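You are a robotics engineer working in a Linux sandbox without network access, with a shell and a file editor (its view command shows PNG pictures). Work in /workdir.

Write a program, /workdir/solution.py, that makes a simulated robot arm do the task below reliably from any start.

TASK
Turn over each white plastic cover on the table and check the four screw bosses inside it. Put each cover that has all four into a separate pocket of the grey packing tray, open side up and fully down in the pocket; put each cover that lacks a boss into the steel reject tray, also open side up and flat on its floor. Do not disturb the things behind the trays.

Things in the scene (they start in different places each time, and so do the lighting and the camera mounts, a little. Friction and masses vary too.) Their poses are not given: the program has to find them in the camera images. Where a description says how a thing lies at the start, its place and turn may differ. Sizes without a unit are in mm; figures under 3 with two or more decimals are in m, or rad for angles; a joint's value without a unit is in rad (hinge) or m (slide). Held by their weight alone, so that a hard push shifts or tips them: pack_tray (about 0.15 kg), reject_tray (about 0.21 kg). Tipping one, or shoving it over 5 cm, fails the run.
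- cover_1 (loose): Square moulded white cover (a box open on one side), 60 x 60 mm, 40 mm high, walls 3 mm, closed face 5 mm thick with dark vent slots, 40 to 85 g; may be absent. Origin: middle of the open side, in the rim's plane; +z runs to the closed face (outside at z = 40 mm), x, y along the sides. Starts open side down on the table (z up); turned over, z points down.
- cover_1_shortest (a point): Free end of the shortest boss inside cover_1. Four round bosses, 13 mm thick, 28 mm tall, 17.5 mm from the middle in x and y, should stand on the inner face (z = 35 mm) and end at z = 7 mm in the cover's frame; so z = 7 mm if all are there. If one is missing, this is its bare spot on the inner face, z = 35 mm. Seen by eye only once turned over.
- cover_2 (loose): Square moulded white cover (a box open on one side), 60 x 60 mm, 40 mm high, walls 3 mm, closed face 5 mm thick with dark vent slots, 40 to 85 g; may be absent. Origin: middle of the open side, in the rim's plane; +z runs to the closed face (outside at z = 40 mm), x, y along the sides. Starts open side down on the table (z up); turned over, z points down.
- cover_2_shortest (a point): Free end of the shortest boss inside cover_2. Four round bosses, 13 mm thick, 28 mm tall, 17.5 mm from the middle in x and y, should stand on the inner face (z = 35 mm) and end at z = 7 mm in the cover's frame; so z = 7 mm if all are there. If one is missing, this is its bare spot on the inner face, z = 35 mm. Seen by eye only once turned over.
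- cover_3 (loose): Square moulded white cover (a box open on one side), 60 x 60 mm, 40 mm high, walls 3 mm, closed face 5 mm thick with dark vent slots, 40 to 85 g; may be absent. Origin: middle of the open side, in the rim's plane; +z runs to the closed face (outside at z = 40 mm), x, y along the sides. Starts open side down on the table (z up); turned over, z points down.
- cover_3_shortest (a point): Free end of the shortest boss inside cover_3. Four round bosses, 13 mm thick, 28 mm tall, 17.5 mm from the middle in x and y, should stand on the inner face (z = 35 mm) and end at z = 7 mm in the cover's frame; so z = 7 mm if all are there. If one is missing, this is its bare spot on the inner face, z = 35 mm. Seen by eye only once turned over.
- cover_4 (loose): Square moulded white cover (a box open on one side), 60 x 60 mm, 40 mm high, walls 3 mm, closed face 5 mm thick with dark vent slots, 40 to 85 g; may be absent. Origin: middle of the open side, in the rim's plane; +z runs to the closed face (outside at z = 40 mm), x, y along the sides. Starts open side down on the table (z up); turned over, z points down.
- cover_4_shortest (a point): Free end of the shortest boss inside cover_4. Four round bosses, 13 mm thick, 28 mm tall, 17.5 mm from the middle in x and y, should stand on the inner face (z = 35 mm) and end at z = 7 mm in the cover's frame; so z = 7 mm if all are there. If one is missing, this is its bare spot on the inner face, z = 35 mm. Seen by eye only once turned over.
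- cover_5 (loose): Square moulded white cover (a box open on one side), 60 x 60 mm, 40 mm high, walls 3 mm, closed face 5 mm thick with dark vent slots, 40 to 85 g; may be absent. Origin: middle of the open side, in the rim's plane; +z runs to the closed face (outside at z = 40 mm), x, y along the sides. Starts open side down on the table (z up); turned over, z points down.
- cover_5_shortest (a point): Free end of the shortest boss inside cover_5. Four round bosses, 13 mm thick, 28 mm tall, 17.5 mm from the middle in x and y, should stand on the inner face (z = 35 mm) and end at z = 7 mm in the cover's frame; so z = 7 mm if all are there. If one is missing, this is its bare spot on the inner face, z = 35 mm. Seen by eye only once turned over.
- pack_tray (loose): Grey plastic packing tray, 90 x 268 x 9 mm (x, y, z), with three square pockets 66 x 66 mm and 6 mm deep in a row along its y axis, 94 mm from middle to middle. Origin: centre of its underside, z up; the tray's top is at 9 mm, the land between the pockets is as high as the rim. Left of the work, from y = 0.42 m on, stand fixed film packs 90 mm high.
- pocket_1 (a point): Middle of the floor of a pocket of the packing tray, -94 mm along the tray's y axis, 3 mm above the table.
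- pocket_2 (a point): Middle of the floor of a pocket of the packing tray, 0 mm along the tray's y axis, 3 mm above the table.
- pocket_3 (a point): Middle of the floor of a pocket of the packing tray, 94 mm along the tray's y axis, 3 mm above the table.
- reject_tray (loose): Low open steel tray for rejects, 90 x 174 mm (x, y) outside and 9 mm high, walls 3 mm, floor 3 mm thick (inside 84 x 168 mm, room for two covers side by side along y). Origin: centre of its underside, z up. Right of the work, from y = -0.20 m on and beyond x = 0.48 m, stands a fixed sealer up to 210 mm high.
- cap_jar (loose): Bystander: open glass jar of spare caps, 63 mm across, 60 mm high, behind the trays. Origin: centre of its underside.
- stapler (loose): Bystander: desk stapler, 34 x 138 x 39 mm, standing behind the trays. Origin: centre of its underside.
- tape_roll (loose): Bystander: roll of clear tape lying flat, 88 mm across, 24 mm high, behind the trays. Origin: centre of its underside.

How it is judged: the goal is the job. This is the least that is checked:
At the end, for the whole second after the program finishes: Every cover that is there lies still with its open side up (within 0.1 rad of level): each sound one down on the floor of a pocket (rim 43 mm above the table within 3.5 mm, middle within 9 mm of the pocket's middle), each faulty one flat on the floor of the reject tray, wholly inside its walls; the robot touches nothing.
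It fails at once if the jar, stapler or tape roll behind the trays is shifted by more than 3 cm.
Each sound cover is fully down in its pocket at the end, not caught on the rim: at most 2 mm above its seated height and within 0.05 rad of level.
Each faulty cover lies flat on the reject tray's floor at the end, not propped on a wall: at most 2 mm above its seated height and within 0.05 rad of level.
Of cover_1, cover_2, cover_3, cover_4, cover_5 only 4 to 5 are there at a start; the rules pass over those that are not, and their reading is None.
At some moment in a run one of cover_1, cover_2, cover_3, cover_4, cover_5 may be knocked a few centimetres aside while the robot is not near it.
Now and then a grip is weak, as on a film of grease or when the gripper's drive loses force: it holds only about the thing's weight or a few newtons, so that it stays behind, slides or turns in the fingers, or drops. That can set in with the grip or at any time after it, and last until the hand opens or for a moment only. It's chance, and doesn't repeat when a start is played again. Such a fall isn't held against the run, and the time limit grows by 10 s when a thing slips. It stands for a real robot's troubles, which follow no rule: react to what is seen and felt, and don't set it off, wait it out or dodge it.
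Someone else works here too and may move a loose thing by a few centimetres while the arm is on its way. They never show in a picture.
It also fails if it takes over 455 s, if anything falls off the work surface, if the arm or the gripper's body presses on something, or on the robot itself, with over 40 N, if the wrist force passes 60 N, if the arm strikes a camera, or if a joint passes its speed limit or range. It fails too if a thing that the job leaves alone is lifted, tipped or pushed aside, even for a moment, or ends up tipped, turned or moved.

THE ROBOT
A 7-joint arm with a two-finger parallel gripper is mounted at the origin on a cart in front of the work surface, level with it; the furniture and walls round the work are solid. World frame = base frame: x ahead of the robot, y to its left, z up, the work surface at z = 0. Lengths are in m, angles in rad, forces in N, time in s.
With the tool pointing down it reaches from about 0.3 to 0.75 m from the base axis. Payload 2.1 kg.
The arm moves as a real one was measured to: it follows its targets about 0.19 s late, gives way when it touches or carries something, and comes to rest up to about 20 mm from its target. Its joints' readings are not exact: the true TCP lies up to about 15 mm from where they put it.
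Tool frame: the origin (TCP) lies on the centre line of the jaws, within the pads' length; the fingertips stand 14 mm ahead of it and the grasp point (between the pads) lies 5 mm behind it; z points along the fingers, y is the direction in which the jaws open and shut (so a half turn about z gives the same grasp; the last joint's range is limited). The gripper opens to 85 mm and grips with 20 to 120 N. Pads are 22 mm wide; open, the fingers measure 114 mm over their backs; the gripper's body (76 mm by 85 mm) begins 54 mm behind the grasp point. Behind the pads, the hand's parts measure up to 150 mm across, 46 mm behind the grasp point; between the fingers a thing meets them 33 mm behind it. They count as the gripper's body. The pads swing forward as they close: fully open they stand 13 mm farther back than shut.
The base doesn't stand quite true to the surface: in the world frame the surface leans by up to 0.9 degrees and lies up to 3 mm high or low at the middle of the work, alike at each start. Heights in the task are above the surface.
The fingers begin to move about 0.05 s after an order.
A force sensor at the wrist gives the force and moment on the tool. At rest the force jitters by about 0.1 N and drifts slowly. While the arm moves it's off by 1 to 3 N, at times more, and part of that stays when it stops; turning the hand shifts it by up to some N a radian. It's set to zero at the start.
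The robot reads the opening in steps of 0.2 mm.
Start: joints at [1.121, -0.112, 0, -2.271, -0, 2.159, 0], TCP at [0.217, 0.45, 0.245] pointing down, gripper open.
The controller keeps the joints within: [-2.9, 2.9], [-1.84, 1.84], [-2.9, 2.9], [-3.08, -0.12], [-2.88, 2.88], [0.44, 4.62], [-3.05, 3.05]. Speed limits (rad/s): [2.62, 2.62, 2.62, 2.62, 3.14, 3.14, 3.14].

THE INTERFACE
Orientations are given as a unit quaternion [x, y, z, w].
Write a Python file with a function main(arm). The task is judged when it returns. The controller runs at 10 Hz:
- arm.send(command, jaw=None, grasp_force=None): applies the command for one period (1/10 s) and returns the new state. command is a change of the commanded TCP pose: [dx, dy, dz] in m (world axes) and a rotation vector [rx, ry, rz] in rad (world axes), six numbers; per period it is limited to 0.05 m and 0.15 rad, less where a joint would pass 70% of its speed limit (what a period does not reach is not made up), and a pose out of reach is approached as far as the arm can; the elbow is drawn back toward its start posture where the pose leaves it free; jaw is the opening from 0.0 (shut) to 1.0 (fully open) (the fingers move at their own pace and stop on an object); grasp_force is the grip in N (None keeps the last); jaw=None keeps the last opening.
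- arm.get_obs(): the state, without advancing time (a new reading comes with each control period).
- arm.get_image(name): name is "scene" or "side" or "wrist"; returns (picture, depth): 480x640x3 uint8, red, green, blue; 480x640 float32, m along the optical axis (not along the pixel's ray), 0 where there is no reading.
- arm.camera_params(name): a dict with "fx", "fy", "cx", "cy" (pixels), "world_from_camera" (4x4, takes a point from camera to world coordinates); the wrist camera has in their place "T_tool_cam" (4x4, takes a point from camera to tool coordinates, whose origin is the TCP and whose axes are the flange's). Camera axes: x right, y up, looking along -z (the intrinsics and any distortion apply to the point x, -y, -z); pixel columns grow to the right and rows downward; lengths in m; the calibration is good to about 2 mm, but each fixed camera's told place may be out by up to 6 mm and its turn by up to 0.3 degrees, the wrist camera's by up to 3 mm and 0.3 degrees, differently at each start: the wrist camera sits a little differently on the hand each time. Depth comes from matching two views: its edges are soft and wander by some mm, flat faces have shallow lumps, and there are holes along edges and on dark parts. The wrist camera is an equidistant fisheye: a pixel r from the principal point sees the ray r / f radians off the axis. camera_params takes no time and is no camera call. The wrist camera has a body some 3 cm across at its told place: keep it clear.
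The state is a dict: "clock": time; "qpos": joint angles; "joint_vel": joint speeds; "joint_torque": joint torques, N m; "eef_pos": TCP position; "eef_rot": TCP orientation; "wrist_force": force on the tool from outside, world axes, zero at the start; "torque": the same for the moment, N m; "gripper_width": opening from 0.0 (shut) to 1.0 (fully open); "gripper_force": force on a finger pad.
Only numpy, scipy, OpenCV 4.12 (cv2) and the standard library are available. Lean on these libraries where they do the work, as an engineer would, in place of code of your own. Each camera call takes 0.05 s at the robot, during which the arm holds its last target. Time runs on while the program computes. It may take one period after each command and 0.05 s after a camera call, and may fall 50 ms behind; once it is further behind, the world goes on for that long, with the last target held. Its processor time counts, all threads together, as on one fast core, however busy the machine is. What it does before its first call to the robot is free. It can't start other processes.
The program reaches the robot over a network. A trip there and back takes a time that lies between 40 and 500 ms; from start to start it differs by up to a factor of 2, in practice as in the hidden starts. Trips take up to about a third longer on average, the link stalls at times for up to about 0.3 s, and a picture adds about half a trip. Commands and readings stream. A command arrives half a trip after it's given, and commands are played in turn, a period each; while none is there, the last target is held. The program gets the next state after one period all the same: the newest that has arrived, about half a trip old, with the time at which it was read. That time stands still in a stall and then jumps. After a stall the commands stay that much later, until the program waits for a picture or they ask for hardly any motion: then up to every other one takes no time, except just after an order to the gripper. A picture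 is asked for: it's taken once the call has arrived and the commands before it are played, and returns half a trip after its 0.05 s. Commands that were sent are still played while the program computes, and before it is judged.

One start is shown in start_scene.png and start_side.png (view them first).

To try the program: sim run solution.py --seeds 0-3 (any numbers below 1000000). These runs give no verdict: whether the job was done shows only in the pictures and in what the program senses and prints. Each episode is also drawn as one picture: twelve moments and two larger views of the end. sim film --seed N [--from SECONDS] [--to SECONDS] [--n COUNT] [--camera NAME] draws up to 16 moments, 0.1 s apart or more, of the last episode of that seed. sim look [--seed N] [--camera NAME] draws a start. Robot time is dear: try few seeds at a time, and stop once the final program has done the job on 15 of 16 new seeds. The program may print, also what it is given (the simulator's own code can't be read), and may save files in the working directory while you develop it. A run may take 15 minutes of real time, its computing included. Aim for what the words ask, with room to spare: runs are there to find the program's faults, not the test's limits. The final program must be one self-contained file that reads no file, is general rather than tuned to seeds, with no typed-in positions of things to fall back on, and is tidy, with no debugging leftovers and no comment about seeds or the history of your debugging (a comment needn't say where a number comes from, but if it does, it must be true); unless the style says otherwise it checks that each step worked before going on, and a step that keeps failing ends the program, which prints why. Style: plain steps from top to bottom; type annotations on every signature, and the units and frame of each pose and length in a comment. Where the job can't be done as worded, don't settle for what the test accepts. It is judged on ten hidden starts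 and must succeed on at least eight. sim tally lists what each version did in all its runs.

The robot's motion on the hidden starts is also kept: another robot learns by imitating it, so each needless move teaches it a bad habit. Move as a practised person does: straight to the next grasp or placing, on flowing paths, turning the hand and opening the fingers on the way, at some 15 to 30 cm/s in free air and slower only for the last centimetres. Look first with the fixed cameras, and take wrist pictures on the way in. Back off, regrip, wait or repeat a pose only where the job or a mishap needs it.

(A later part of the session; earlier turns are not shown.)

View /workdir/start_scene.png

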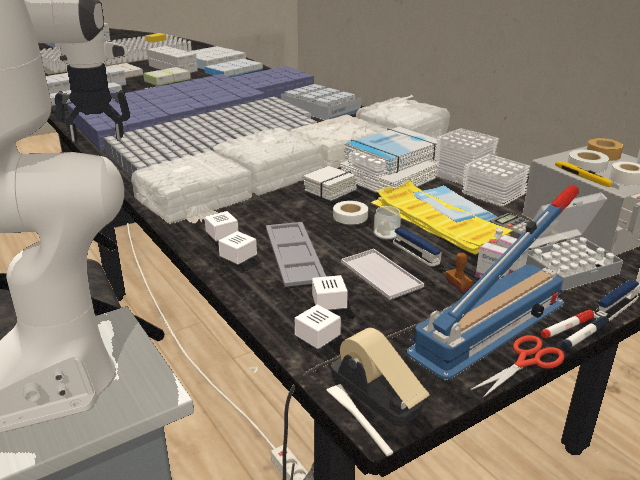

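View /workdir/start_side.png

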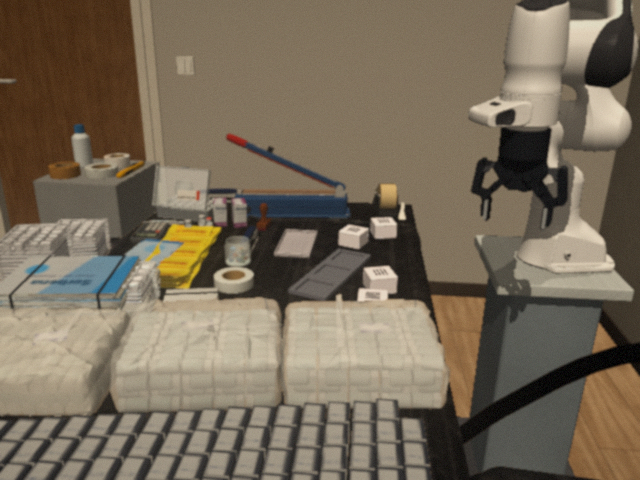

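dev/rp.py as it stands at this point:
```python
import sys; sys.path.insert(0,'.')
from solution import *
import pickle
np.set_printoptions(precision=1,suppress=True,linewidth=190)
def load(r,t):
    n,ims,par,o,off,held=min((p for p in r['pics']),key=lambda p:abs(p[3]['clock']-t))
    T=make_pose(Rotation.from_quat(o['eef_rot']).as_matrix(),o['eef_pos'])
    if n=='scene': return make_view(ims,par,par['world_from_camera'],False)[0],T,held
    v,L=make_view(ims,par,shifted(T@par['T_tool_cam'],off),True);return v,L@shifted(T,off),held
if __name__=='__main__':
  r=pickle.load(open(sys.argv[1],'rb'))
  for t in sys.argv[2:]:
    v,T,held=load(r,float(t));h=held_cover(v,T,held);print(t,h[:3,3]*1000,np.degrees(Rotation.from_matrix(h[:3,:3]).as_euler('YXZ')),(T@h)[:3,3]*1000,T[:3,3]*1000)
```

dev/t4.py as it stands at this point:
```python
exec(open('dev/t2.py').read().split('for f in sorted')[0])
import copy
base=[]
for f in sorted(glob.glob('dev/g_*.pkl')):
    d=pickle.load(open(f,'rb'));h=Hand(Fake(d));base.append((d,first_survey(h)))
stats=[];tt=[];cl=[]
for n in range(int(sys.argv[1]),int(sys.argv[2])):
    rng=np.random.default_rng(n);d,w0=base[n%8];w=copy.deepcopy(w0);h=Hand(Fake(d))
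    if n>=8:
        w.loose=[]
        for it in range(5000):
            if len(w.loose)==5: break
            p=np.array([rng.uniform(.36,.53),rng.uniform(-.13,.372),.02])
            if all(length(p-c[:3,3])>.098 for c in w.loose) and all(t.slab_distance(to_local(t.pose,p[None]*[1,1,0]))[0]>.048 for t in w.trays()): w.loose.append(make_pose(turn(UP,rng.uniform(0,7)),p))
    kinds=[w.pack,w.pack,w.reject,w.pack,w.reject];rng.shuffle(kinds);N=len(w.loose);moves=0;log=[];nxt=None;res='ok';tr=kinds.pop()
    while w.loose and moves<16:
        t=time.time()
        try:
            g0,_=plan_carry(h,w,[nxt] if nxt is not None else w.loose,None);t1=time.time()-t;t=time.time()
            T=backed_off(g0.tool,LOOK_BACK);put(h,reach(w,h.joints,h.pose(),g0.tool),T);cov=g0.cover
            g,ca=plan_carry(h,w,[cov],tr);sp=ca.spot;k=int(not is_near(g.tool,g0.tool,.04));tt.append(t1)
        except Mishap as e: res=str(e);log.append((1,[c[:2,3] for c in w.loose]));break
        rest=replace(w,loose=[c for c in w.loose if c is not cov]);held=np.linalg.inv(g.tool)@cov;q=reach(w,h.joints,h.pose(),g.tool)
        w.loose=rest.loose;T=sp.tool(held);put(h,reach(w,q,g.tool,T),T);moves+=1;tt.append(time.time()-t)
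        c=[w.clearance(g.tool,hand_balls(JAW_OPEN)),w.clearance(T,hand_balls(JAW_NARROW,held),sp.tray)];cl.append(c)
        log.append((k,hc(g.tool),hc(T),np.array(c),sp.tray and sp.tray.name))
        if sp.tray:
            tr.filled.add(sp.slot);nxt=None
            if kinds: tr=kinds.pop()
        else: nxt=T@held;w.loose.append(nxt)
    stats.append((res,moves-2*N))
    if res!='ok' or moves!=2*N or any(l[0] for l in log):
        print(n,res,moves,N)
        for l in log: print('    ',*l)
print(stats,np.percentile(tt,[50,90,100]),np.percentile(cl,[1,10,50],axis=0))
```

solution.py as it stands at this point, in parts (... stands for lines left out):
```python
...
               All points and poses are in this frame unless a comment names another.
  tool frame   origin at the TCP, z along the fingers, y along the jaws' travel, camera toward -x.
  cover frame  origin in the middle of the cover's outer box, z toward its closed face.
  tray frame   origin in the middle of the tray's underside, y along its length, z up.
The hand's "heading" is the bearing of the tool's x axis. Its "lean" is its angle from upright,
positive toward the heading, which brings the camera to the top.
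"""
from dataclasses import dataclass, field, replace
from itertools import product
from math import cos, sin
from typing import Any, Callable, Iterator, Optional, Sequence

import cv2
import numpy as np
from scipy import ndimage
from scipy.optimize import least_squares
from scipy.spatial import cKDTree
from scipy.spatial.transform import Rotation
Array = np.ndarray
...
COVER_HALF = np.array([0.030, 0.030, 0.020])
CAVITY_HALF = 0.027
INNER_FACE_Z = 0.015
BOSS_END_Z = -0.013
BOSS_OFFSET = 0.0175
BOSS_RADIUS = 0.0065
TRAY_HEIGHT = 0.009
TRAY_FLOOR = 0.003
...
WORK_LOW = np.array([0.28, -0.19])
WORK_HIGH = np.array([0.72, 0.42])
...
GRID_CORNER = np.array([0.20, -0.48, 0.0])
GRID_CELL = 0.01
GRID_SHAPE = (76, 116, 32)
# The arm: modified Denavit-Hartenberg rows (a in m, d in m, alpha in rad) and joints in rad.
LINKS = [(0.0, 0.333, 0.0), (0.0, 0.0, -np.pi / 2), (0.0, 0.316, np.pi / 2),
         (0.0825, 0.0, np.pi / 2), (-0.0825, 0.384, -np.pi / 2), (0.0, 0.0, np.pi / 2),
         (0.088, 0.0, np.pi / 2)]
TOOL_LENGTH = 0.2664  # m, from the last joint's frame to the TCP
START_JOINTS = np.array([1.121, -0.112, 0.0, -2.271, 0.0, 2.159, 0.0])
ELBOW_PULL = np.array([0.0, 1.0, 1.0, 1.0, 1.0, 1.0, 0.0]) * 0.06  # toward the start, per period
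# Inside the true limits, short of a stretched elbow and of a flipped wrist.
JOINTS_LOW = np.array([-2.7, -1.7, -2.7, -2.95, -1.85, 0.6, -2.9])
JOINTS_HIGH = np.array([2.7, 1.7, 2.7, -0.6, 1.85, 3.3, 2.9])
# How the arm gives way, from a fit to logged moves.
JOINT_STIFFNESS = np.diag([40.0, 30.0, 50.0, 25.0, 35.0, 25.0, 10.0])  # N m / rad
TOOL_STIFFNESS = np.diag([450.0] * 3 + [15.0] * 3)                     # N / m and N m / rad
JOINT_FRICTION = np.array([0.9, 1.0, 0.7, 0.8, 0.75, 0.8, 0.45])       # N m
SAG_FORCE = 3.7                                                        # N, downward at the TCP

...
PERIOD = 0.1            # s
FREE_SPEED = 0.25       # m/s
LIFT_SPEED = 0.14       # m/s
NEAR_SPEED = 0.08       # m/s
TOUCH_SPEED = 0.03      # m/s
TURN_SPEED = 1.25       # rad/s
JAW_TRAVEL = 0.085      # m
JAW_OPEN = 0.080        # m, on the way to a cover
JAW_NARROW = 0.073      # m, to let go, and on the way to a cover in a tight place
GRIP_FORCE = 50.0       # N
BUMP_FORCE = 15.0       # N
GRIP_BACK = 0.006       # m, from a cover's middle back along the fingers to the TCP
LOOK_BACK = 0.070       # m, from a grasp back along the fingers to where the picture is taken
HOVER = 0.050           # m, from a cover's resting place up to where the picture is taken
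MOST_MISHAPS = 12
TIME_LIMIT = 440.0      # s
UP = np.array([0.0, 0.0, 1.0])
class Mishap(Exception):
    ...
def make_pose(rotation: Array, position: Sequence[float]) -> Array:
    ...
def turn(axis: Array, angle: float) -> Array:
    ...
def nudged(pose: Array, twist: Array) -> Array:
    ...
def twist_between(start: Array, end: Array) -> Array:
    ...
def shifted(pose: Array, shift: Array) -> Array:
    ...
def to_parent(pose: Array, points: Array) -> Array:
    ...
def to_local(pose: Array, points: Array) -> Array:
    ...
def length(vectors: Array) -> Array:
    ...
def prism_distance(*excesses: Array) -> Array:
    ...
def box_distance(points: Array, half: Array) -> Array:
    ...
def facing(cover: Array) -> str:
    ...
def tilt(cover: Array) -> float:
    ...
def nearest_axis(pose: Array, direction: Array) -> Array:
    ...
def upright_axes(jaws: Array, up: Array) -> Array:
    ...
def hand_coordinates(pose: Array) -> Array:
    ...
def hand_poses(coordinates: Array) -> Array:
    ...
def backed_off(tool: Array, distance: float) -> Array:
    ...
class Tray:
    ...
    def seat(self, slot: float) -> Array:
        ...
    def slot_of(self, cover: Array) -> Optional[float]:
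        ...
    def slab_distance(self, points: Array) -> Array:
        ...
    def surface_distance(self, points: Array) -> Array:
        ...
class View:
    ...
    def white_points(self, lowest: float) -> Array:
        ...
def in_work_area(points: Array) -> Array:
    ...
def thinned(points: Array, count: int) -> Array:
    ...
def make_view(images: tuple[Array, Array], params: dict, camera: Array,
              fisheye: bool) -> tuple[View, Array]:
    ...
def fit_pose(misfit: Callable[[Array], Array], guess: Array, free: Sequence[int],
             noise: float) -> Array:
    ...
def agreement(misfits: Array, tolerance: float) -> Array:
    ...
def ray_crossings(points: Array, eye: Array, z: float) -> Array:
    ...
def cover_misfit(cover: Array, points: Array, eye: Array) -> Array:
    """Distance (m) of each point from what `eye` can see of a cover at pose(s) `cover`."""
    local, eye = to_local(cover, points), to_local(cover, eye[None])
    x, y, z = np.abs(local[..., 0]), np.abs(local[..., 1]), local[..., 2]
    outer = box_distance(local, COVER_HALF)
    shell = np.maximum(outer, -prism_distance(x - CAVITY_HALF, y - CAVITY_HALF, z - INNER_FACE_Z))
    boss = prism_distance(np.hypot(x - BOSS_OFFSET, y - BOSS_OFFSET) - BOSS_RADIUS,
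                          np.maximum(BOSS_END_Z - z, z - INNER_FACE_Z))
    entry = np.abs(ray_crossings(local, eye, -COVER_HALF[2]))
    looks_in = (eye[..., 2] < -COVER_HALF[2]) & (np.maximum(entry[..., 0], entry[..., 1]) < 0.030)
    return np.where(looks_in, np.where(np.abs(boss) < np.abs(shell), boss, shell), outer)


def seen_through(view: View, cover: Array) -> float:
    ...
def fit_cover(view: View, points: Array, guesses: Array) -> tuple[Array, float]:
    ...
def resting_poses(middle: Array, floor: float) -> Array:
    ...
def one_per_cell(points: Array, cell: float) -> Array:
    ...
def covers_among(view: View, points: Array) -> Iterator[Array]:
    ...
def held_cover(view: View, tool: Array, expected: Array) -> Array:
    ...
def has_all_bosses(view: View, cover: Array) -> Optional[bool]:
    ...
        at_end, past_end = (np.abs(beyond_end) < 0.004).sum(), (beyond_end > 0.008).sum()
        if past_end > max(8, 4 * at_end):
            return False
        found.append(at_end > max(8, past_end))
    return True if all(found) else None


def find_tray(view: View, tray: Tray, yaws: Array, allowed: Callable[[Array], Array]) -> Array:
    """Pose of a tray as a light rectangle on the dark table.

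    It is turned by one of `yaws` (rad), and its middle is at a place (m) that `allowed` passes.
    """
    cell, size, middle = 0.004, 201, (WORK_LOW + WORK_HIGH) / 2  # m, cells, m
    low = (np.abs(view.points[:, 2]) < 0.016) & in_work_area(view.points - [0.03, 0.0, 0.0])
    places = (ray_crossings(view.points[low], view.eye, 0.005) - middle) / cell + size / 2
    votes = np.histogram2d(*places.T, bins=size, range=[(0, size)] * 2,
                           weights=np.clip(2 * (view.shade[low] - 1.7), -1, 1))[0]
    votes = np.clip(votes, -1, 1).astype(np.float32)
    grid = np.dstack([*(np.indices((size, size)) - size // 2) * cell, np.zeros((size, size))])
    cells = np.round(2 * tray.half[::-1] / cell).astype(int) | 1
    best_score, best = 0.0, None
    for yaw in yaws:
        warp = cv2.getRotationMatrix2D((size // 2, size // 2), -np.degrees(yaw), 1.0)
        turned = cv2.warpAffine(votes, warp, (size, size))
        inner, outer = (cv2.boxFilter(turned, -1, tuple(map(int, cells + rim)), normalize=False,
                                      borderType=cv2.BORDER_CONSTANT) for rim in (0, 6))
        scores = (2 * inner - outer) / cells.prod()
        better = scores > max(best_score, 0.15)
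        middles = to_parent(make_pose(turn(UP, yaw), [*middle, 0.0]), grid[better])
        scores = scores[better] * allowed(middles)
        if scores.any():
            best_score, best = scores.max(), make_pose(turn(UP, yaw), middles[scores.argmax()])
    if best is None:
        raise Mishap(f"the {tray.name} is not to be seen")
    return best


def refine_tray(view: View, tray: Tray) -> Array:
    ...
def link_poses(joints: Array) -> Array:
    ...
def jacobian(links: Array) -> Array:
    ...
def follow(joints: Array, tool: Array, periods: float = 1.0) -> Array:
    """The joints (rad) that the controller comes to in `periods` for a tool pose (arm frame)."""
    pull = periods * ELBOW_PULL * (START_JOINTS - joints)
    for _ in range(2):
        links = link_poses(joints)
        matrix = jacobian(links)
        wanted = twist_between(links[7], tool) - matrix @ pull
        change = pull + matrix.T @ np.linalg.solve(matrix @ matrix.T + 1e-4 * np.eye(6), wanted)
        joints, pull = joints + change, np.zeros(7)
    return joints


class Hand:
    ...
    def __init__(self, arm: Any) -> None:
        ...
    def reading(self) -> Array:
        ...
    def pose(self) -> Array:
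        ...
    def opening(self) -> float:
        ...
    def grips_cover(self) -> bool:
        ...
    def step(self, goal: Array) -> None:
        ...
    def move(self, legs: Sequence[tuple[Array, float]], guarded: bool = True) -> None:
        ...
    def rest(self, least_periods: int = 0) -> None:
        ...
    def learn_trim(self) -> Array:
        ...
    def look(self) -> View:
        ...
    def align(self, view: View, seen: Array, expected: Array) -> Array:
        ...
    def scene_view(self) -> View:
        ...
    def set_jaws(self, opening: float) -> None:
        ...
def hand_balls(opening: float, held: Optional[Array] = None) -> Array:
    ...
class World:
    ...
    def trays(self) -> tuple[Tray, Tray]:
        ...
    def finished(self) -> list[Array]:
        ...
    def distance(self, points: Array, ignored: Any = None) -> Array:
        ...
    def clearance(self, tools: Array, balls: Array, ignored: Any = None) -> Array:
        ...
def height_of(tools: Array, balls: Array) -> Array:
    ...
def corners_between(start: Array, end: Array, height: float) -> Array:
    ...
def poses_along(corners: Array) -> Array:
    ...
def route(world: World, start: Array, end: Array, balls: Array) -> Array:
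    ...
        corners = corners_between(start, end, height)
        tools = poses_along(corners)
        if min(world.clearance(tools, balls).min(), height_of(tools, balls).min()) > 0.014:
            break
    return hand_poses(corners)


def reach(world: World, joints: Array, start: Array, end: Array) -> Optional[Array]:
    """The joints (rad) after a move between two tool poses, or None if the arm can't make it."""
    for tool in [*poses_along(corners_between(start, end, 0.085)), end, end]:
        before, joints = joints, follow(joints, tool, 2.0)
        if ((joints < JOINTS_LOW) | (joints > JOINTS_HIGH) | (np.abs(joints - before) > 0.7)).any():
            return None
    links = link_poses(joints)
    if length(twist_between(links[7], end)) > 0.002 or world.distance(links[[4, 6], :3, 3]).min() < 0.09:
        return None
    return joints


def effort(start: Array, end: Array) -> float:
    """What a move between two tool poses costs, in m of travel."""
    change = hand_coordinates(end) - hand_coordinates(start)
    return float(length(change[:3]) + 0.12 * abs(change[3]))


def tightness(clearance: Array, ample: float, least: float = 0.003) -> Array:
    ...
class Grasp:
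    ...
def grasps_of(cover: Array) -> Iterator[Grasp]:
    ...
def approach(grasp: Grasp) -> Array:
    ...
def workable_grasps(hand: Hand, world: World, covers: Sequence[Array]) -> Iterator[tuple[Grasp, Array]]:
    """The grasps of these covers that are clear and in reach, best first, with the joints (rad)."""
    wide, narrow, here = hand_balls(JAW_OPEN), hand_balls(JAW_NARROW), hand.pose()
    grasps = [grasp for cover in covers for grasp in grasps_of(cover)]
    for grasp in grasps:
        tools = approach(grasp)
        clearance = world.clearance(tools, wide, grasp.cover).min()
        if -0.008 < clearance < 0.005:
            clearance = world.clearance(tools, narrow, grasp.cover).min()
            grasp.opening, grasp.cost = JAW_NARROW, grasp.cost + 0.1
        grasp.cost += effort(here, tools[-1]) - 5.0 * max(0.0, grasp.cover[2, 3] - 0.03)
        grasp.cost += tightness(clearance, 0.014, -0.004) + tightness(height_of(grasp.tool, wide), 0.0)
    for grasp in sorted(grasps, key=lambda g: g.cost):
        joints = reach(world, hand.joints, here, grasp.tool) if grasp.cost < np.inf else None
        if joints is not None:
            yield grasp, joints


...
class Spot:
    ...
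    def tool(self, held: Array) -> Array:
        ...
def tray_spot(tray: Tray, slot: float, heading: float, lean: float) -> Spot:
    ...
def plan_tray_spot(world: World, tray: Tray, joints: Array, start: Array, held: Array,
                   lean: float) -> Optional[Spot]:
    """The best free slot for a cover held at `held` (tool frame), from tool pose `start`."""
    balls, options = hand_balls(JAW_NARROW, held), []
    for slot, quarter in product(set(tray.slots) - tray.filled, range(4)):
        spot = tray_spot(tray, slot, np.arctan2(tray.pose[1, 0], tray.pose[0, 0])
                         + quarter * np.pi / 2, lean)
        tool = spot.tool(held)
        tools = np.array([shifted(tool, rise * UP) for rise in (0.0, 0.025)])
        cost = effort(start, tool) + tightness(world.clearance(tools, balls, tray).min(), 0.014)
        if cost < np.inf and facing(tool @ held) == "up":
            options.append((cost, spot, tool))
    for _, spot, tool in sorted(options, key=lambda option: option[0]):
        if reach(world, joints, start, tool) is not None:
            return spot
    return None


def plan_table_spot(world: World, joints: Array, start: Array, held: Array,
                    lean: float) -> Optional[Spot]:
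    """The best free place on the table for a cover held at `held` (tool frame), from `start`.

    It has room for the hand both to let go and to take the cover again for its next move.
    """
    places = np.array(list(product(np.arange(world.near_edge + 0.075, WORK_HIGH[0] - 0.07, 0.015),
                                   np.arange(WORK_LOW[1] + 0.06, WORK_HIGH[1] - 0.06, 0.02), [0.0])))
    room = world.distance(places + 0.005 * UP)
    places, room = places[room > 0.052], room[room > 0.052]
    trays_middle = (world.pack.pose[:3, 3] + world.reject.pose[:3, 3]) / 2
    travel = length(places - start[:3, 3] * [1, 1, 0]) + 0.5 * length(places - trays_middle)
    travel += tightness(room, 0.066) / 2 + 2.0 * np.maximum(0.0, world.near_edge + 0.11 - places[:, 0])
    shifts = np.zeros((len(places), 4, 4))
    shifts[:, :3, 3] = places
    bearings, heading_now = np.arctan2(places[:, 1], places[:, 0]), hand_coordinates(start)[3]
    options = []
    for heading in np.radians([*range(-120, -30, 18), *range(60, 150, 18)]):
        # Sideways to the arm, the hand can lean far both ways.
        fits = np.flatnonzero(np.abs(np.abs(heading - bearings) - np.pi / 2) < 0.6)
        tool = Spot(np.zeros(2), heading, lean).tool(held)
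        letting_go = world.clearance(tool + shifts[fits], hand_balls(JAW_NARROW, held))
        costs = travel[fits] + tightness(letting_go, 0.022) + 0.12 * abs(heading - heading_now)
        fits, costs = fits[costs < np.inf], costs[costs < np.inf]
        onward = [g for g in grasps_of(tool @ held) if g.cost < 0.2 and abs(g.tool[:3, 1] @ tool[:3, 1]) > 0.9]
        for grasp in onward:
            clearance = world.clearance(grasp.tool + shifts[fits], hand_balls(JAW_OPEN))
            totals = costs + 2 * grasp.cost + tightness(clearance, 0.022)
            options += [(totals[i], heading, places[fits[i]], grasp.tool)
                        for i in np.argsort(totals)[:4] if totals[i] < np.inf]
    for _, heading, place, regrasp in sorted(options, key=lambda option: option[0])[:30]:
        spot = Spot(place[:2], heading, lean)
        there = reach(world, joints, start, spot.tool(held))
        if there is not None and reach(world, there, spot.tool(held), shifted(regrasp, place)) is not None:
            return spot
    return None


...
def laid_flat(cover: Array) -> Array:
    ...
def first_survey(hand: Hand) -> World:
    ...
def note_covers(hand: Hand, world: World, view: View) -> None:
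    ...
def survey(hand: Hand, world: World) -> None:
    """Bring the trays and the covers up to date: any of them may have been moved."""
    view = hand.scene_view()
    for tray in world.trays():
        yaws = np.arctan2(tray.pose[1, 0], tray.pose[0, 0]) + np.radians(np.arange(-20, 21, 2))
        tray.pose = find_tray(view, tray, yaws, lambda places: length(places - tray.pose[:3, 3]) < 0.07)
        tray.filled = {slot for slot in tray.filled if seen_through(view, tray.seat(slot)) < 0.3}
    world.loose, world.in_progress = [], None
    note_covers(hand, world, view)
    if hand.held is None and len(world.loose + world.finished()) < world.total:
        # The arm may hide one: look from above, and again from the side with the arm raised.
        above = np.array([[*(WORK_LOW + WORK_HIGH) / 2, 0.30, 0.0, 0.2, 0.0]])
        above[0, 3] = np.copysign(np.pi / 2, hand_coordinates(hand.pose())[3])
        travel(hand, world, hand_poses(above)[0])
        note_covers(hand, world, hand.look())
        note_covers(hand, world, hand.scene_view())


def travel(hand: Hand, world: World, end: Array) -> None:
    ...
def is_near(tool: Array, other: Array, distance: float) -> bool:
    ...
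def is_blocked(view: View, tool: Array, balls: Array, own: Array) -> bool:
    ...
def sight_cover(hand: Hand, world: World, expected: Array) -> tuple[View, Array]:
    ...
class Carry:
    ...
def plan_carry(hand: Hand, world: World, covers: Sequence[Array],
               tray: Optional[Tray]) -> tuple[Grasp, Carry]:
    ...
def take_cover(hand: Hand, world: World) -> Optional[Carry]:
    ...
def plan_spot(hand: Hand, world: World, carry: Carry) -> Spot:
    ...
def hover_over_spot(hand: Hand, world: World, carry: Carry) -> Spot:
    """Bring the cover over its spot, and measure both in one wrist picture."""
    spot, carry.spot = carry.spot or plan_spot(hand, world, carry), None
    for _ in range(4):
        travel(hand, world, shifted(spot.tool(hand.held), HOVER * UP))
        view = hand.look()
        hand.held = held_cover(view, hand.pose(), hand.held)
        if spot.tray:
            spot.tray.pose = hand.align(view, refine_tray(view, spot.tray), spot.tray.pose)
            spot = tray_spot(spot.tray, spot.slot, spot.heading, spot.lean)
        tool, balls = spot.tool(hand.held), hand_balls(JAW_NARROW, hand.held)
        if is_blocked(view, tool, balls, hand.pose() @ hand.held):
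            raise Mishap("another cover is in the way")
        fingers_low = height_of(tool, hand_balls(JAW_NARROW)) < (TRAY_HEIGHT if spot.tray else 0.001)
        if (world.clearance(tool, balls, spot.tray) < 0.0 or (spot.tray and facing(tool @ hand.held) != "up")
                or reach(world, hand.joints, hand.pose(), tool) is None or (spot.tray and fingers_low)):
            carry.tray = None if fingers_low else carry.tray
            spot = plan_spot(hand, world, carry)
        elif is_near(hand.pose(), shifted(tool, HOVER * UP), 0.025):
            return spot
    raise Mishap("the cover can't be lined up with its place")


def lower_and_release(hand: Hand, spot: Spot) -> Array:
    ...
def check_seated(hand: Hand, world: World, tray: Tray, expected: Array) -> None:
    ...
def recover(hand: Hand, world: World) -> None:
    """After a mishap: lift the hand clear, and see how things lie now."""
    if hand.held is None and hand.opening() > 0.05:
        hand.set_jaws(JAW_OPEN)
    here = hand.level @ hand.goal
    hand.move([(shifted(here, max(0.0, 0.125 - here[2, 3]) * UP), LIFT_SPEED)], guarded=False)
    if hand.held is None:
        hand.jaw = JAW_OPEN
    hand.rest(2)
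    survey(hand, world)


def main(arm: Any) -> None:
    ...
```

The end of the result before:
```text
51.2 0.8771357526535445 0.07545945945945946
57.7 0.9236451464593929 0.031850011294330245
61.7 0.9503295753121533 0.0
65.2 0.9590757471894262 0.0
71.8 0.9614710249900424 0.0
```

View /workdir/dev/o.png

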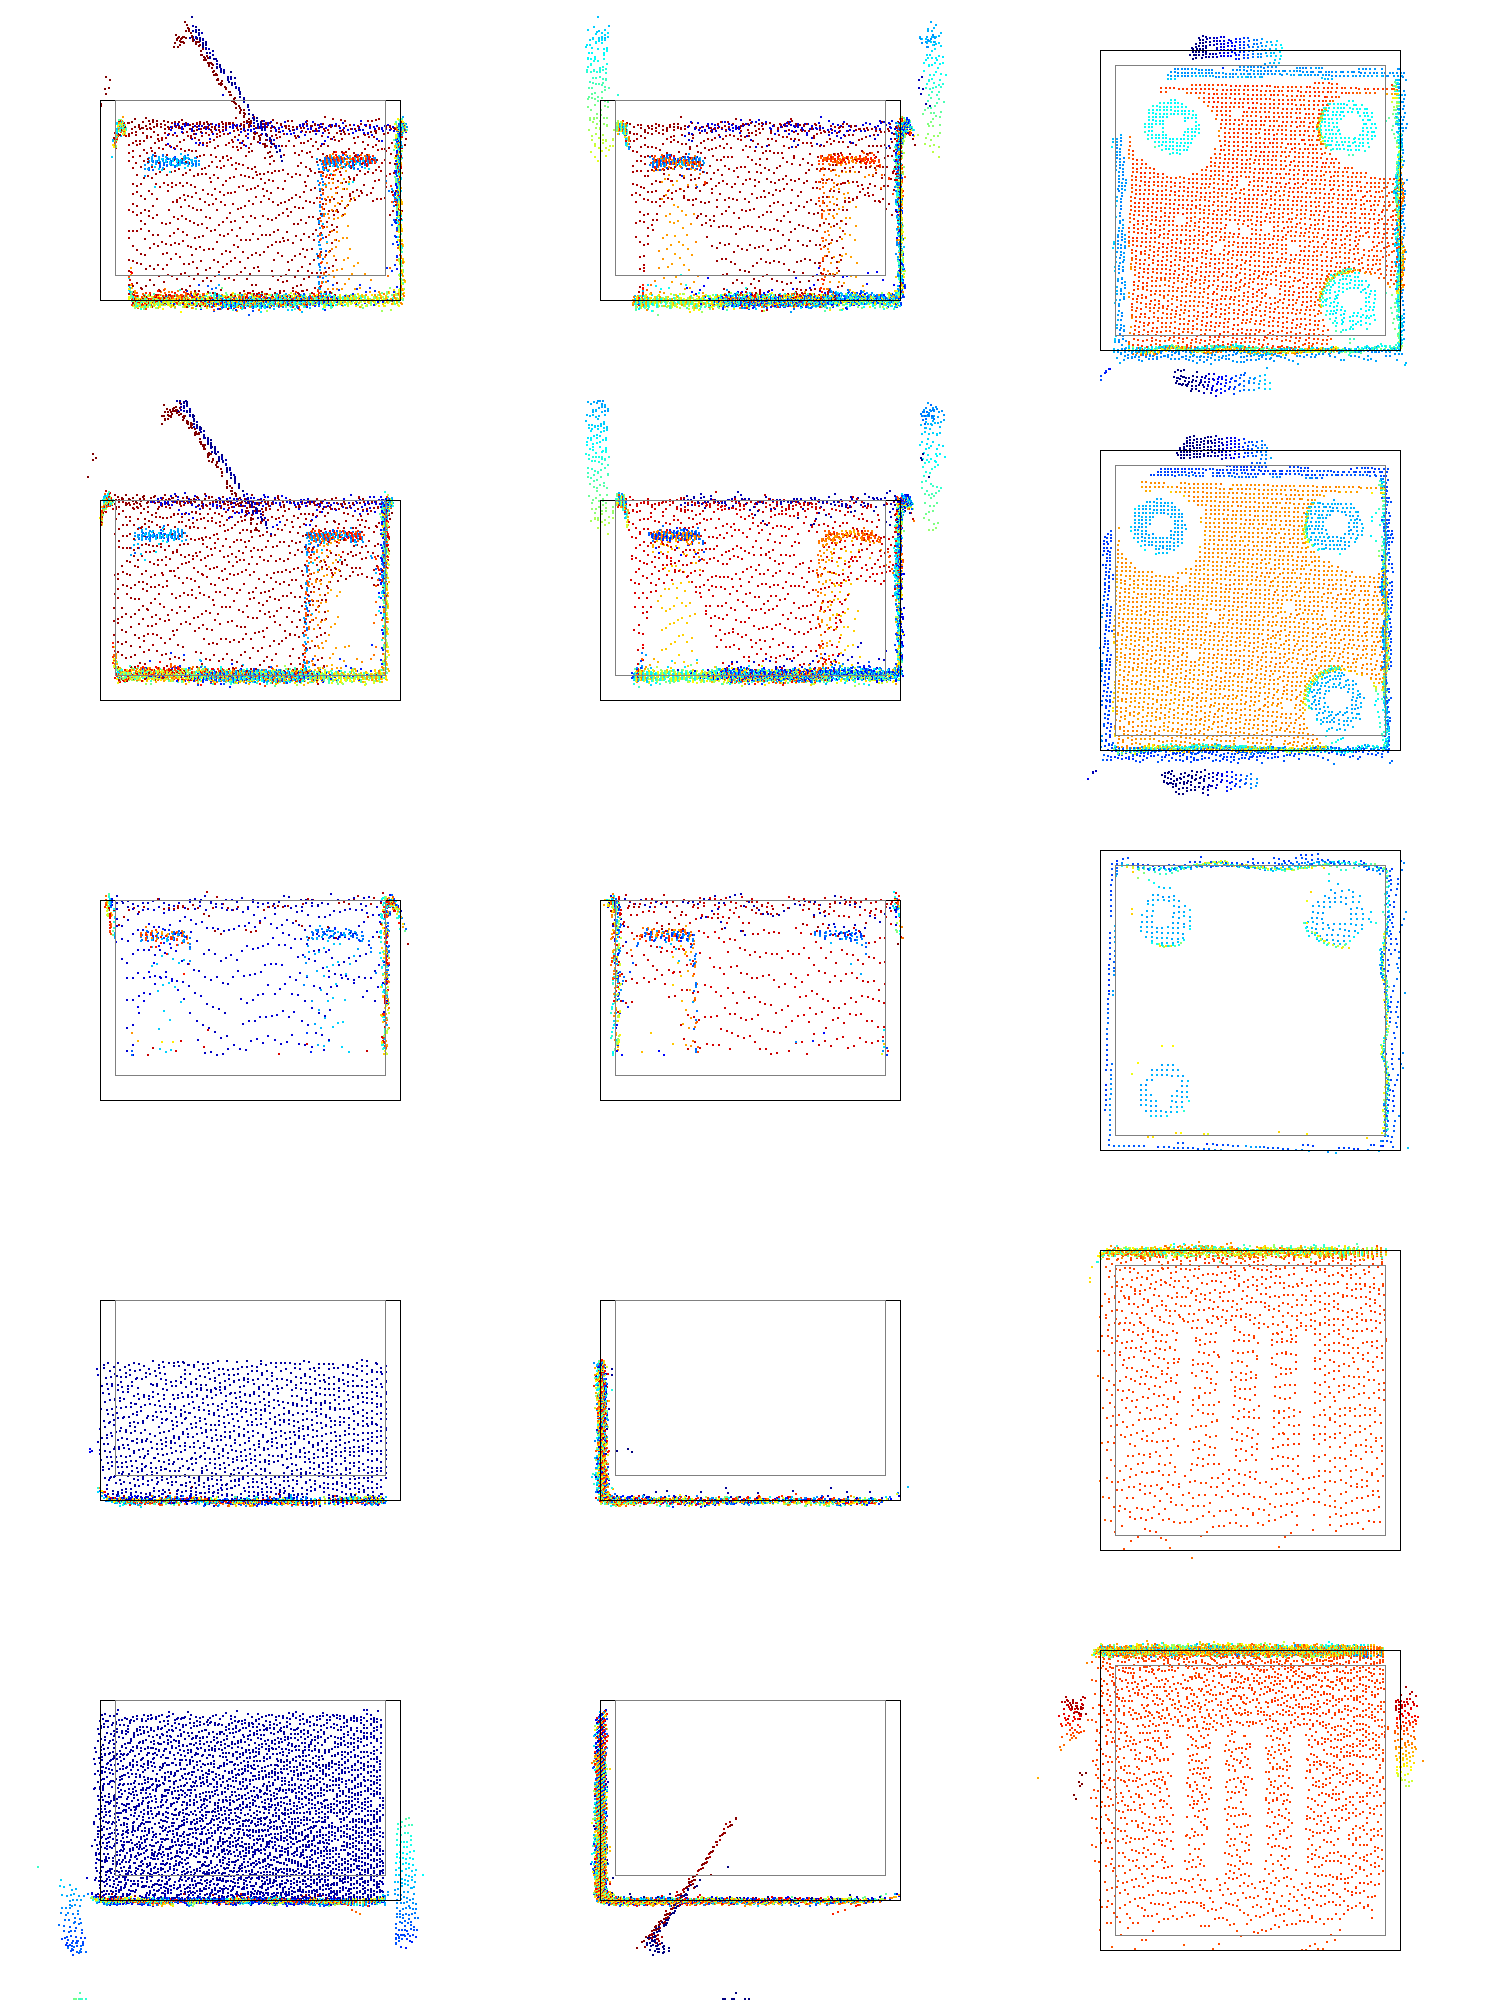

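```bash
cd /workdir; cat > dev/ed.py <<'E'
s=open('/workdir/solution.py').read()
def rep(a,b):
    global s
    assert s.count(a)>=1,a
    s=s.replace(a,b)
def between(a,b,new):
    global s
    i=s.index(a);j=s.index(b,i);s=s[:i]+new+s[j:]
def save(): open('/workdir/solution.py','w').write(s)
E
python3 - <<'E'
exec(open('dev/ed.py').read())
rep('''    shell = np.maximum(outer, -prism_distance(x - CAVITY_HALF, y - CAVITY_HALF, z - INNER_FACE_Z))
''','''    cavity = prism_distance(x - CAVITY_HALF, y - CAVITY_HALF, z - INNER_FACE_Z)
    shell = np.maximum(-COVER_HALF[2] - z, -cavity)
''')
save()
E
python3 dev/rp.py dev/r_19300661.pkl 18.6 31.5 38.1 44.7 51.2 57.7 71.8 85.7
cat > dev/n2.py <<'E'
import sys; sys.path.insert(0,'.')
from solution import *
np.set_printoptions(precision=2,suppress=True,linewidth=190)
for th in (-55,-35,0,55):
 for r in (.37,.42,.48,.56):
  row=[]
  for rel in (30,45,60,75,90,105,120,150,-60,-90,-120):
    az=.3;g=np.array([r*cos(az),r*sin(az),.028,az+np.radians(rel),np.radians(th),0]);G=backed_off(hand_poses(g[None])[0],.07);g=hand_coordinates(G)
    q=START_JOINTS;m=g.copy();m[4]=0;m[0]+=.1
    for T in poses_along(np.array([hand_coordinates(link_poses(q)[7]),m,g])): q=follow(q,T,2)
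    for i in range(12): q=follow(q,G,8)
    row.append('%5.2f/%5.2f'%(q[2],q[4]))
  print(th,r,' '.join(row))
E
python3 dev/n2.py
```

```text
18.6 [ 1.2 -0.2  6.5] [145.9  -1.1 178.3] [381.6 248.7  78.5] [378.5 252.4  82.9]
31.5 [ 1.5 -2.1 10.3] [ 33.9   0.2 178.5] [648.6 146.8  71.5] [650.8 151.7  80.8]
38.1 [ 1.5 -2.2 10.3] [ 33.6   0.3 178.2] [644.1 141.4  62.5] [646.4 145.8  71.9]
44.7 [ 1.6 -2.  10.4] [ 33.7   0.5 178.5] [642.9 144.1  63.7] [644.9 148.6  73.2]
51.2 [ 1.4 -2.1 10.3] [ 33.7   0.3 178.3] [643.1 142.3  64.6] [645.5 146.8  73.9]
57.7 [ 1.5 -2.1 10.3] [ 34.1   0.5 178.1] [643.2 142.7  63.9] [645.6 147.   73.3]
71.8 [-8.6  0.2  4.5] [143.9   0.9  89.9] [489.3  68.9  94.6] [488.5  77.5  90.1]
85.7 [-1.9 -2.   5. ] [ 34.2   0.7 178.3] [537.  242.1  69.1] [540.5 245.4  72.3]
-55 0.37 -0.06/ 1.96 -0.02/ 1.57  0.06/ 1.25  0.14/ 0.99  0.20/ 0.76  0.21/ 0.57  0.20/ 0.42  0.11/ 0.19 -0.07/-1.25 -0.21/-0.75 -0.20/-0.42
-55 0.42 -0.01/ 2.06  0.03/ 1.64  0.12/ 1.30  0.20/ 1.00  0.25/ 0.76  0.25/ 0.56  0.23/ 0.41  0.13/ 0.19 -0.13/-1.30 -0.26/-0.75 -0.23/-0.41
-55 0.48  0.02/ 2.12  0.08/ 1.69  0.19/ 1.32  0.28/ 0.99  0.31/ 0.73  0.29/ 0.54  0.25/ 0.40  0.15/ 0.19 -0.21/-1.32 -0.31/-0.73 -0.25/-0.40
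-55 0.56  0.03/ 2.13  0.16/ 1.69  0.29/ 1.28  0.36/ 0.93  0.36/ 0.68  0.32/ 0.50  0.28/ 0.37  0.20/ 0.14 -0.32/-1.27 -0.36/-0.67 -0.28/-0.37
-35 0.37 -1.35/ 0.21 -0.09/ 1.45 -0.11/ 1.15 -0.05/ 0.93  0.01/ 0.74  0.06/ 0.58  0.08/ 0.43  0.06/ 0.20  0.09/-1.15 -0.03/-0.74 -0.09/-0.43
-35 0.42  0.08/ 1.87 -0.04/ 1.47 -0.03/ 1.17  0.03/ 0.93  0.08/ 0.73  0.12/ 0.56  0.12/ 0.41  0.08/ 0.19  0.01/-1.17 -0.10/-0.73 -0.13/-0.41
-35 0.48  0.00/ 1.82  0.01/ 1.45  0.06/ 1.15  0.12/ 0.90  0.16/ 0.69  0.18/ 0.52  0.16/ 0.38  0.09/ 0.17 -0.08/-1.15 -0.18/-0.69 -0.17/-0.38
-35 0.56 -0.00/ 1.69  0.12/ 1.34  0.20/ 1.04  0.24/ 0.80  0.24/ 0.60  0.22/ 0.45  0.19/ 0.33  0.11/ 0.15 -0.22/-1.03 -0.25/-0.60 -0.19/-0.33
0 0.37 -0.01/-0.00 -0.01/-0.00 -0.01/-0.00 -0.01/-0.00 -0.01/-0.00 -0.01/-0.00 -0.01/-0.00 -0.01/-0.00 -0.00/-0.00 -0.00/-0.00 -0.00/-0.00
0 0.42 -0.01/-0.00 -0.01/-0.00 -0.01/-0.00 -0.01/-0.00 -0.01/-0.00 -0.01/-0.00 -0.01/-0.00 -0.01/-0.00 -0.01/-0.00 -0.01/-0.00 -0.01/-0.00
0 0.48 -0.01/ 0.00 -0.01/ 0.00 -0.01/ 0.00 -0.01/ 0.00 -0.01/ 0.00 -0.01/ 0.00 -0.01/ 0.00 -0.01/ 0.00 -0.01/ 0.00 -0.01/ 0.00 -0.01/ 0.00
0 0.56 -0.00/ 0.00 -0.00/ 0.00 -0.00/ 0.00 -0.00/ 0.00 -0.00/ 0.00 -0.00/ 0.00 -0.00/ 0.00 -0.00/ 0.00 -0.00/ 0.00 -0.00/ 0.00 -0.01/ 0.00
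55 0.37 -0.11/-0.19 -0.16/-0.30 -0.20/-0.42 -0.22/-0.57 -0.21/-0.75 -0.16/-0.98 -0.07/-1.25  0.04/-1.97  0.20/ 0.42  0.20/ 0.76  0.06/ 1.25
55 0.42 -0.13/-0.19 -0.18/-0.29 -0.23/-0.41 -0.26/-0.56 -0.26/-0.75 -0.22/-1.00 -0.13/-1.30 -0.00/-2.06  0.23/ 0.41  0.25/ 0.76  0.12/ 1.30
55 0.48 -0.15/-0.19 -0.20/-0.28 -0.25/-0.40 -0.29/-0.54 -0.31/-0.73 -0.29/-0.99 -0.21/-1.32 -0.04/-2.12  0.25/ 0.40  0.31/ 0.73  0.19/ 1.32
55 0.56 -0.20/-0.16 -0.27/-0.25 -0.28/-0.37 -0.32/-0.50 -0.36/-0.68 -0.37/-0.93 -0.31/-1.28 -0.89/ 0.57  0.28/ 0.37  0.36/ 0.68  0.29/ 1.29
```

```bash
cd /workdir; python3 - <<'E'
exec(open('dev/ed.py').read())
rep("""# Inside the true limits, short of a stretched elbow and of a flipped wrist.
JOINTS_LOW = np.array([-2.7, -1.7, -2.7, -2.95, -1.85, 0.6, -2.9])
JOINTS_HIGH = np.array([2.7, 1.7, 2.7, -0.6, 1.85, 3.3, 2.9])""","""# Inside the true limits, short of a stretched or swung-out elbow and of a flipped wrist.
JOINTS_LOW = np.array([-2.7, -1.7, -0.55, -2.95, -1.6, 0.6, -2.9])
JOINTS_HIGH = np.array([2.7, 1.7, 0.55, -0.6, 1.6, 3.0, 2.9])""")
between("def reach(","    links = link_poses(joints)\n    if length(twist_between(links[7], end))",'''def reach(world: World, joints: Array, start: Array, stop: Array, end: Array) -> Optional[Array]:
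    """The joints (rad) after going from tool pose `start` by a pause at `stop` to `end`.

    None if the arm can't make it. Joints that start out of bounds may not get any farther out.
    """
    low, high = np.minimum(JOINTS_LOW, joints - 0.1), np.maximum(JOINTS_HIGH, joints + 0.1)
    for tool, periods in [*product(poses_along(corners_between(start, stop, 0.085)), [1.5]),
                          (stop, 8.0), (stop, 8.0), (end, 8.0), (end, 8.0)]:
        before, joints = joints, follow(joints, tool, periods)
        if ((joints < low) | (joints > high) | (np.abs(joints - before) > 0.6)).any():
            return None
''')
rep('''def effort(''','''def reach_to_grasp(world: World, joints: Array, start: Array, tool: Array) -> Optional[Array]:
    """`reach` for taking a cover at tool pose `tool`."""
    return reach(world, joints, start, backed_off(tool, LOOK_BACK), tool)


def reach_to_set_down(world: World, joints: Array, start: Array, tool: Array) -> Optional[Array]:
    """`reach` for setting a cover down at tool pose `tool`."""
    return reach(world, joints, start, shifted(tool, HOVER * UP), tool)


def effort(''')
rep("reach(world, hand.joints, here, grasp.tool) if grasp.cost < np.inf else None","reach_to_grasp(world, hand.joints, here, grasp.tool) if grasp.cost < np.inf else None")
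rep("if reach(world, joints, start, tool) is not None","if reach_to_set_down(world, joints, start, tool) is not None")
rep("there = reach(world, joints, start, spot.tool(held))","there = reach_to_set_down(world, joints, start, spot.tool(held))")
rep("reach(world, there, spot.tool(held), shifted(regrasp, place))","reach_to_grasp(world, there, spot.tool(held), shifted(regrasp, place))")
rep("or reach(world, hand.joints, hand.pose(), tool) is None","or reach_to_set_down(world, hand.joints, hand.pose(), tool) is None")
rep('''allowed: Callable[[Array], Array]) -> Array:
    """Pose of a tray as a light rectangle on the dark table.

    It is turned by one of `yaws` (rad), and its middle is at a place (m) that `allowed` passes.''','''likely: Callable[[Array], Array]) -> Array:
    """Pose of a tray as a light rectangle on the dark table.

    It is turned by one of `yaws` (rad); `likely` weighs places (m) for its middle, from 0 to 1.''')
rep("scores = scores[better] * allowed(middles)\n        if scores.any():","scores = scores[better] * likely(middles)\n        if (scores > max(best_score, 0.15)).any():")
rep('''        tray.pose = find_tray(view, tray, yaws, lambda places: length(places - tray.pose[:3, 3]) < 0.07)
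''','''        with suppress(Mishap):  # a hidden tray keeps its pose until the wrist camera sees it
            tray.pose = find_tray(view, tray, yaws,
                                  lambda places: 1.0 - (length(places - tray.pose[:3, 3]) / 0.12) ** 2)
''')
rep("from dataclasses","from contextlib import suppress\nfrom dataclasses")
rep('''    here = hand.level @ hand.goal
    hand.move([(shifted(here, max(0.0, 0.125 - here[2, 3]) * UP), LIFT_SPEED)], guarded=False)
''','''    way = np.array([hand_coordinates(hand.level @ hand.goal)] * 2)
    way[:, 2] = np.maximum(way[:, 2], [0.085, 0.125])
    way[1, 4] = np.clip(way[1, 4], -0.1, 0.6)
    hand.move([(tool, LIFT_SPEED) for tool in hand_poses(way)], guarded=False)
''')
save()
t=open('dev/t4.py').read()
i=t.index("            T=backed_off(g0.tool");j=t.index("            g,ca=plan_carry")
t=t[:i]+"            travel(h,w,backed_off(g0.tool,LOOK_BACK));hold(h,3);cov=g0.cover\n"+t[j:]
t=t.replace(";q=reach(w,h.joints,h.pose(),g.tool)","").replace("put(h,reach(w,q,g.tool,T),T);moves+=1;tt.append(time.time()-t)","moves+=1;tt.append(time.time()-t);h.move([(g.tool,.08)]);hold(h,12);h.held=held;h.jaw=0.;travel(h,w,shifted(T,HOVER*UP));hold(h,3);h.move([(T,.06)]);hold(h,12);h.held=None;h.jaw=.08")
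t=t.replace("import copy","""import copy
def hold(h,n):
    for i in range(n): h.step(h.goal)
Q=[]
def send(s,c,**k):
    Q.append(h.joints);T=h.goal
    return dict(s.d['obs'],eef_pos=T[:3,3],eef_rot=Rotation.from_matrix(T[:3,:3]).as_quat(),gripper_width=60/85)
Fake.send=send""")
t=t.replace("    stats.append((res,moves-2*N))","""    Qa=np.array(Q);Q.clear();stats.append((res[:2],moves-2*N,len(Qa)//10))
    if abs(Qa[:,2]).max()>.6 or abs(Qa[:,4]).max()>1.7 or abs(Qa[:,6]).max()>2.95 or Qa[:,3].max()>-.55: print('JOINTS',n,Qa.min(0),Qa.max(0))""")
open('dev/t4.py','w').write(t)
E
for a in "0 24" "24 48" "48 72"; do OMP_NUM_THREADS=1 python3 dev/t4.py $a > "dev/log_${a%% *}" 2>&1 & done; wait; cat dev/log_0 dev/log_24 dev/log_48
```

```text
JOINTS 23 [-0.596 -0.127 -0.315 -2.729 -1.281  1.682 -2.735] [ 1.121  0.991  1.075 -1.272  0.939  3.243  2.887]
23 ok 10 5
     0 [  0.397   0.233   0.025 -81.    -35.   ] [  0.433   0.206   0.033 -48.     55.   ] [0.029 0.031] None
     0 [  0.426   0.214   0.033 -48.    -55.   ] [  0.596   0.002   0.028 -86.     35.   ] [0.026 0.057] reject tray
     0 [  0.487  -0.117   0.025 -98.    -35.   ] [  0.433   0.186   0.033 -48.     55.   ] [0.021 0.022] None
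     0 [  0.426   0.194   0.033 -48.    -55.   ] [  0.602  -0.086   0.028 -86.     35.   ] [0.04  0.027] reject tray
     0 [  0.382  -0.07    0.025 -98.    -35.   ] [  0.433   0.186   0.033 -48.     55.   ] [0.021 0.022] None
     0 [  0.426   0.194   0.033 -48.    -55.   ] [  0.548   0.15    0.028 -90.     35.   ] [0.04  0.048] packing tray
     0 [  0.429   0.048   0.025 -64.    -35.   ] [  0.431   0.046   0.033 -66.     55.   ] [0.047 0.053] None
     0 [  0.427   0.054   0.033 -66.    -55.   ] [  0.548   0.244   0.028 -90.     35.   ] [0.046 0.015] packing tray
     1 [  0.39    0.367   0.025 148.    -35.   ] [  0.396   0.174   0.033 132.     55.   ] [0.003 0.066] None
     0 [  0.403   0.166   0.033 132.    -55.   ] [ 0.548  0.344  0.028 90.    35.   ] [0.026 0.014] packing tray
[('ok', 0, 116), ('ok', 0, 117), ('ok', 0, 94), ('ok', 0, 94), ('ok', 0, 115), ('ok', 0, 115), ('ok', 0, 91), ('ok', 0, 93), ('ok', 0, 116), ('ok', 0, 115), ('ok', 0, 124), ('ok', 0, 119), ('ok', 0, 115), ('ok', 0, 117), ('ok', 0, 114), ('ok', 0, 121), ('ok', 0, 114), ('ok', 0, 118), ('ok', 0, 120), ('ok', 0, 120), ('ok', 0, 117), ('ok', 0, 116), ('ok', 0, 119), ('ok', 0, 123)] [0.097 0.182 0.344] [[0.004 0.009]
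 [0.015 0.015]
 [0.026 0.027]]
[('ok', 0, 116), ('ok', 0, 120), ('ok', 0, 121), ('ok', 0, 120), ('ok', 0, 116), ('ok', 0, 113), ('ok', 0, 118), ('ok', 0, 119), ('ok', 0, 117), ('ok', 0, 117), ('ok', 0, 122), ('ok', 0, 120), ('ok', 0, 119), ('ok', 0, 118), ('ok', 0, 115), ('ok', 0, 119), ('ok', 0, 119), ('ok', 0, 115), ('ok', 0, 118), ('ok', 0, 119), ('ok', 0, 115), ('ok', 0, 116), ('ok', 0, 116), ('ok', 0, 118)] [0.108 0.182 0.246] [[0.007 0.003]
 [0.015 0.014]
 [0.026 0.028]]
50 ok 11 5
     0 [  0.496   0.286   0.025 130.    -35.   ] [  0.456   0.214   0.033 132.     55.   ] [0.037 0.014] None
     0 [  0.462   0.206   0.033 132.    -55.   ] [ 0.631  0.024  0.028 84.    35.   ] [0.011 0.022] reject tray
     0 [  0.525  -0.014   0.025  79.    -35.   ] [  0.517  -0.006   0.033 114.     55.   ] [0.008 0.027] None
     0 [  0.521  -0.014   0.033 114.    -55.   ] [ 0.622 -0.063  0.028 84.    35.   ] [0.019 0.015] reject tray
     0 [  0.418  -0.07    0.025 135.    -35.   ] [  0.427  -0.066   0.033 114.     55.   ] [0.047 0.076] None
     0 [  0.431  -0.074   0.034 114.    -50.   ] [ 0.526  0.12   0.028 60.    40.   ] [0.031 0.037] packing tray
     0 [  0.37    0.146   0.025  71.    -27.   ] [ 0.399  0.075  0.033 96.    63.   ] [0.051 0.031] None
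     0 [ 0.399  0.073  0.035 96.    30.   ] [ 0.429  0.053  0.035 96.    30.   ] [0.031 0.029] None
     0 [  0.43    0.045   0.033  96.    -55.   ] [ 0.573  0.202  0.028 60.    35.   ] [0.041 0.033] packing tray
     0 [  0.408   0.364   0.025 159.    -35.   ] [ 0.399  0.195  0.033 96.    55.   ] [0.006 0.027] None
     0 [  0.4     0.185   0.033  96.    -55.   ] [  0.615   0.282   0.028 150.     35.   ] [0.028 0.013] packing tray
[('ok', 0, 116), ('ok', 0, 114), ('ok', 1, 128), ('ok', 0, 118), ('ok', 0, 116), ('ok', 0, 121), ('ok', 0, 115), ('ok', 0, 120), ('ok', 0, 117), ('ok', 0, 118), ('ok', 0, 116), ('ok', 0, 119), ('ok', 0, 118), ('ok', 0, 119), ('ok', 0, 116), ('ok', 0, 123), ('ok', 0, 119), ('ok', 0, 118), ('ok', 0, 118), ('ok', 0, 118), ('ok', 0, 119), ('ok', 0, 119), ('ok', 0, 115), ('ok', 0, 119)] [0.111 0.182 0.436] [[0.008 0.003]
 [0.015 0.014]
 [0.026 0.026]]
```

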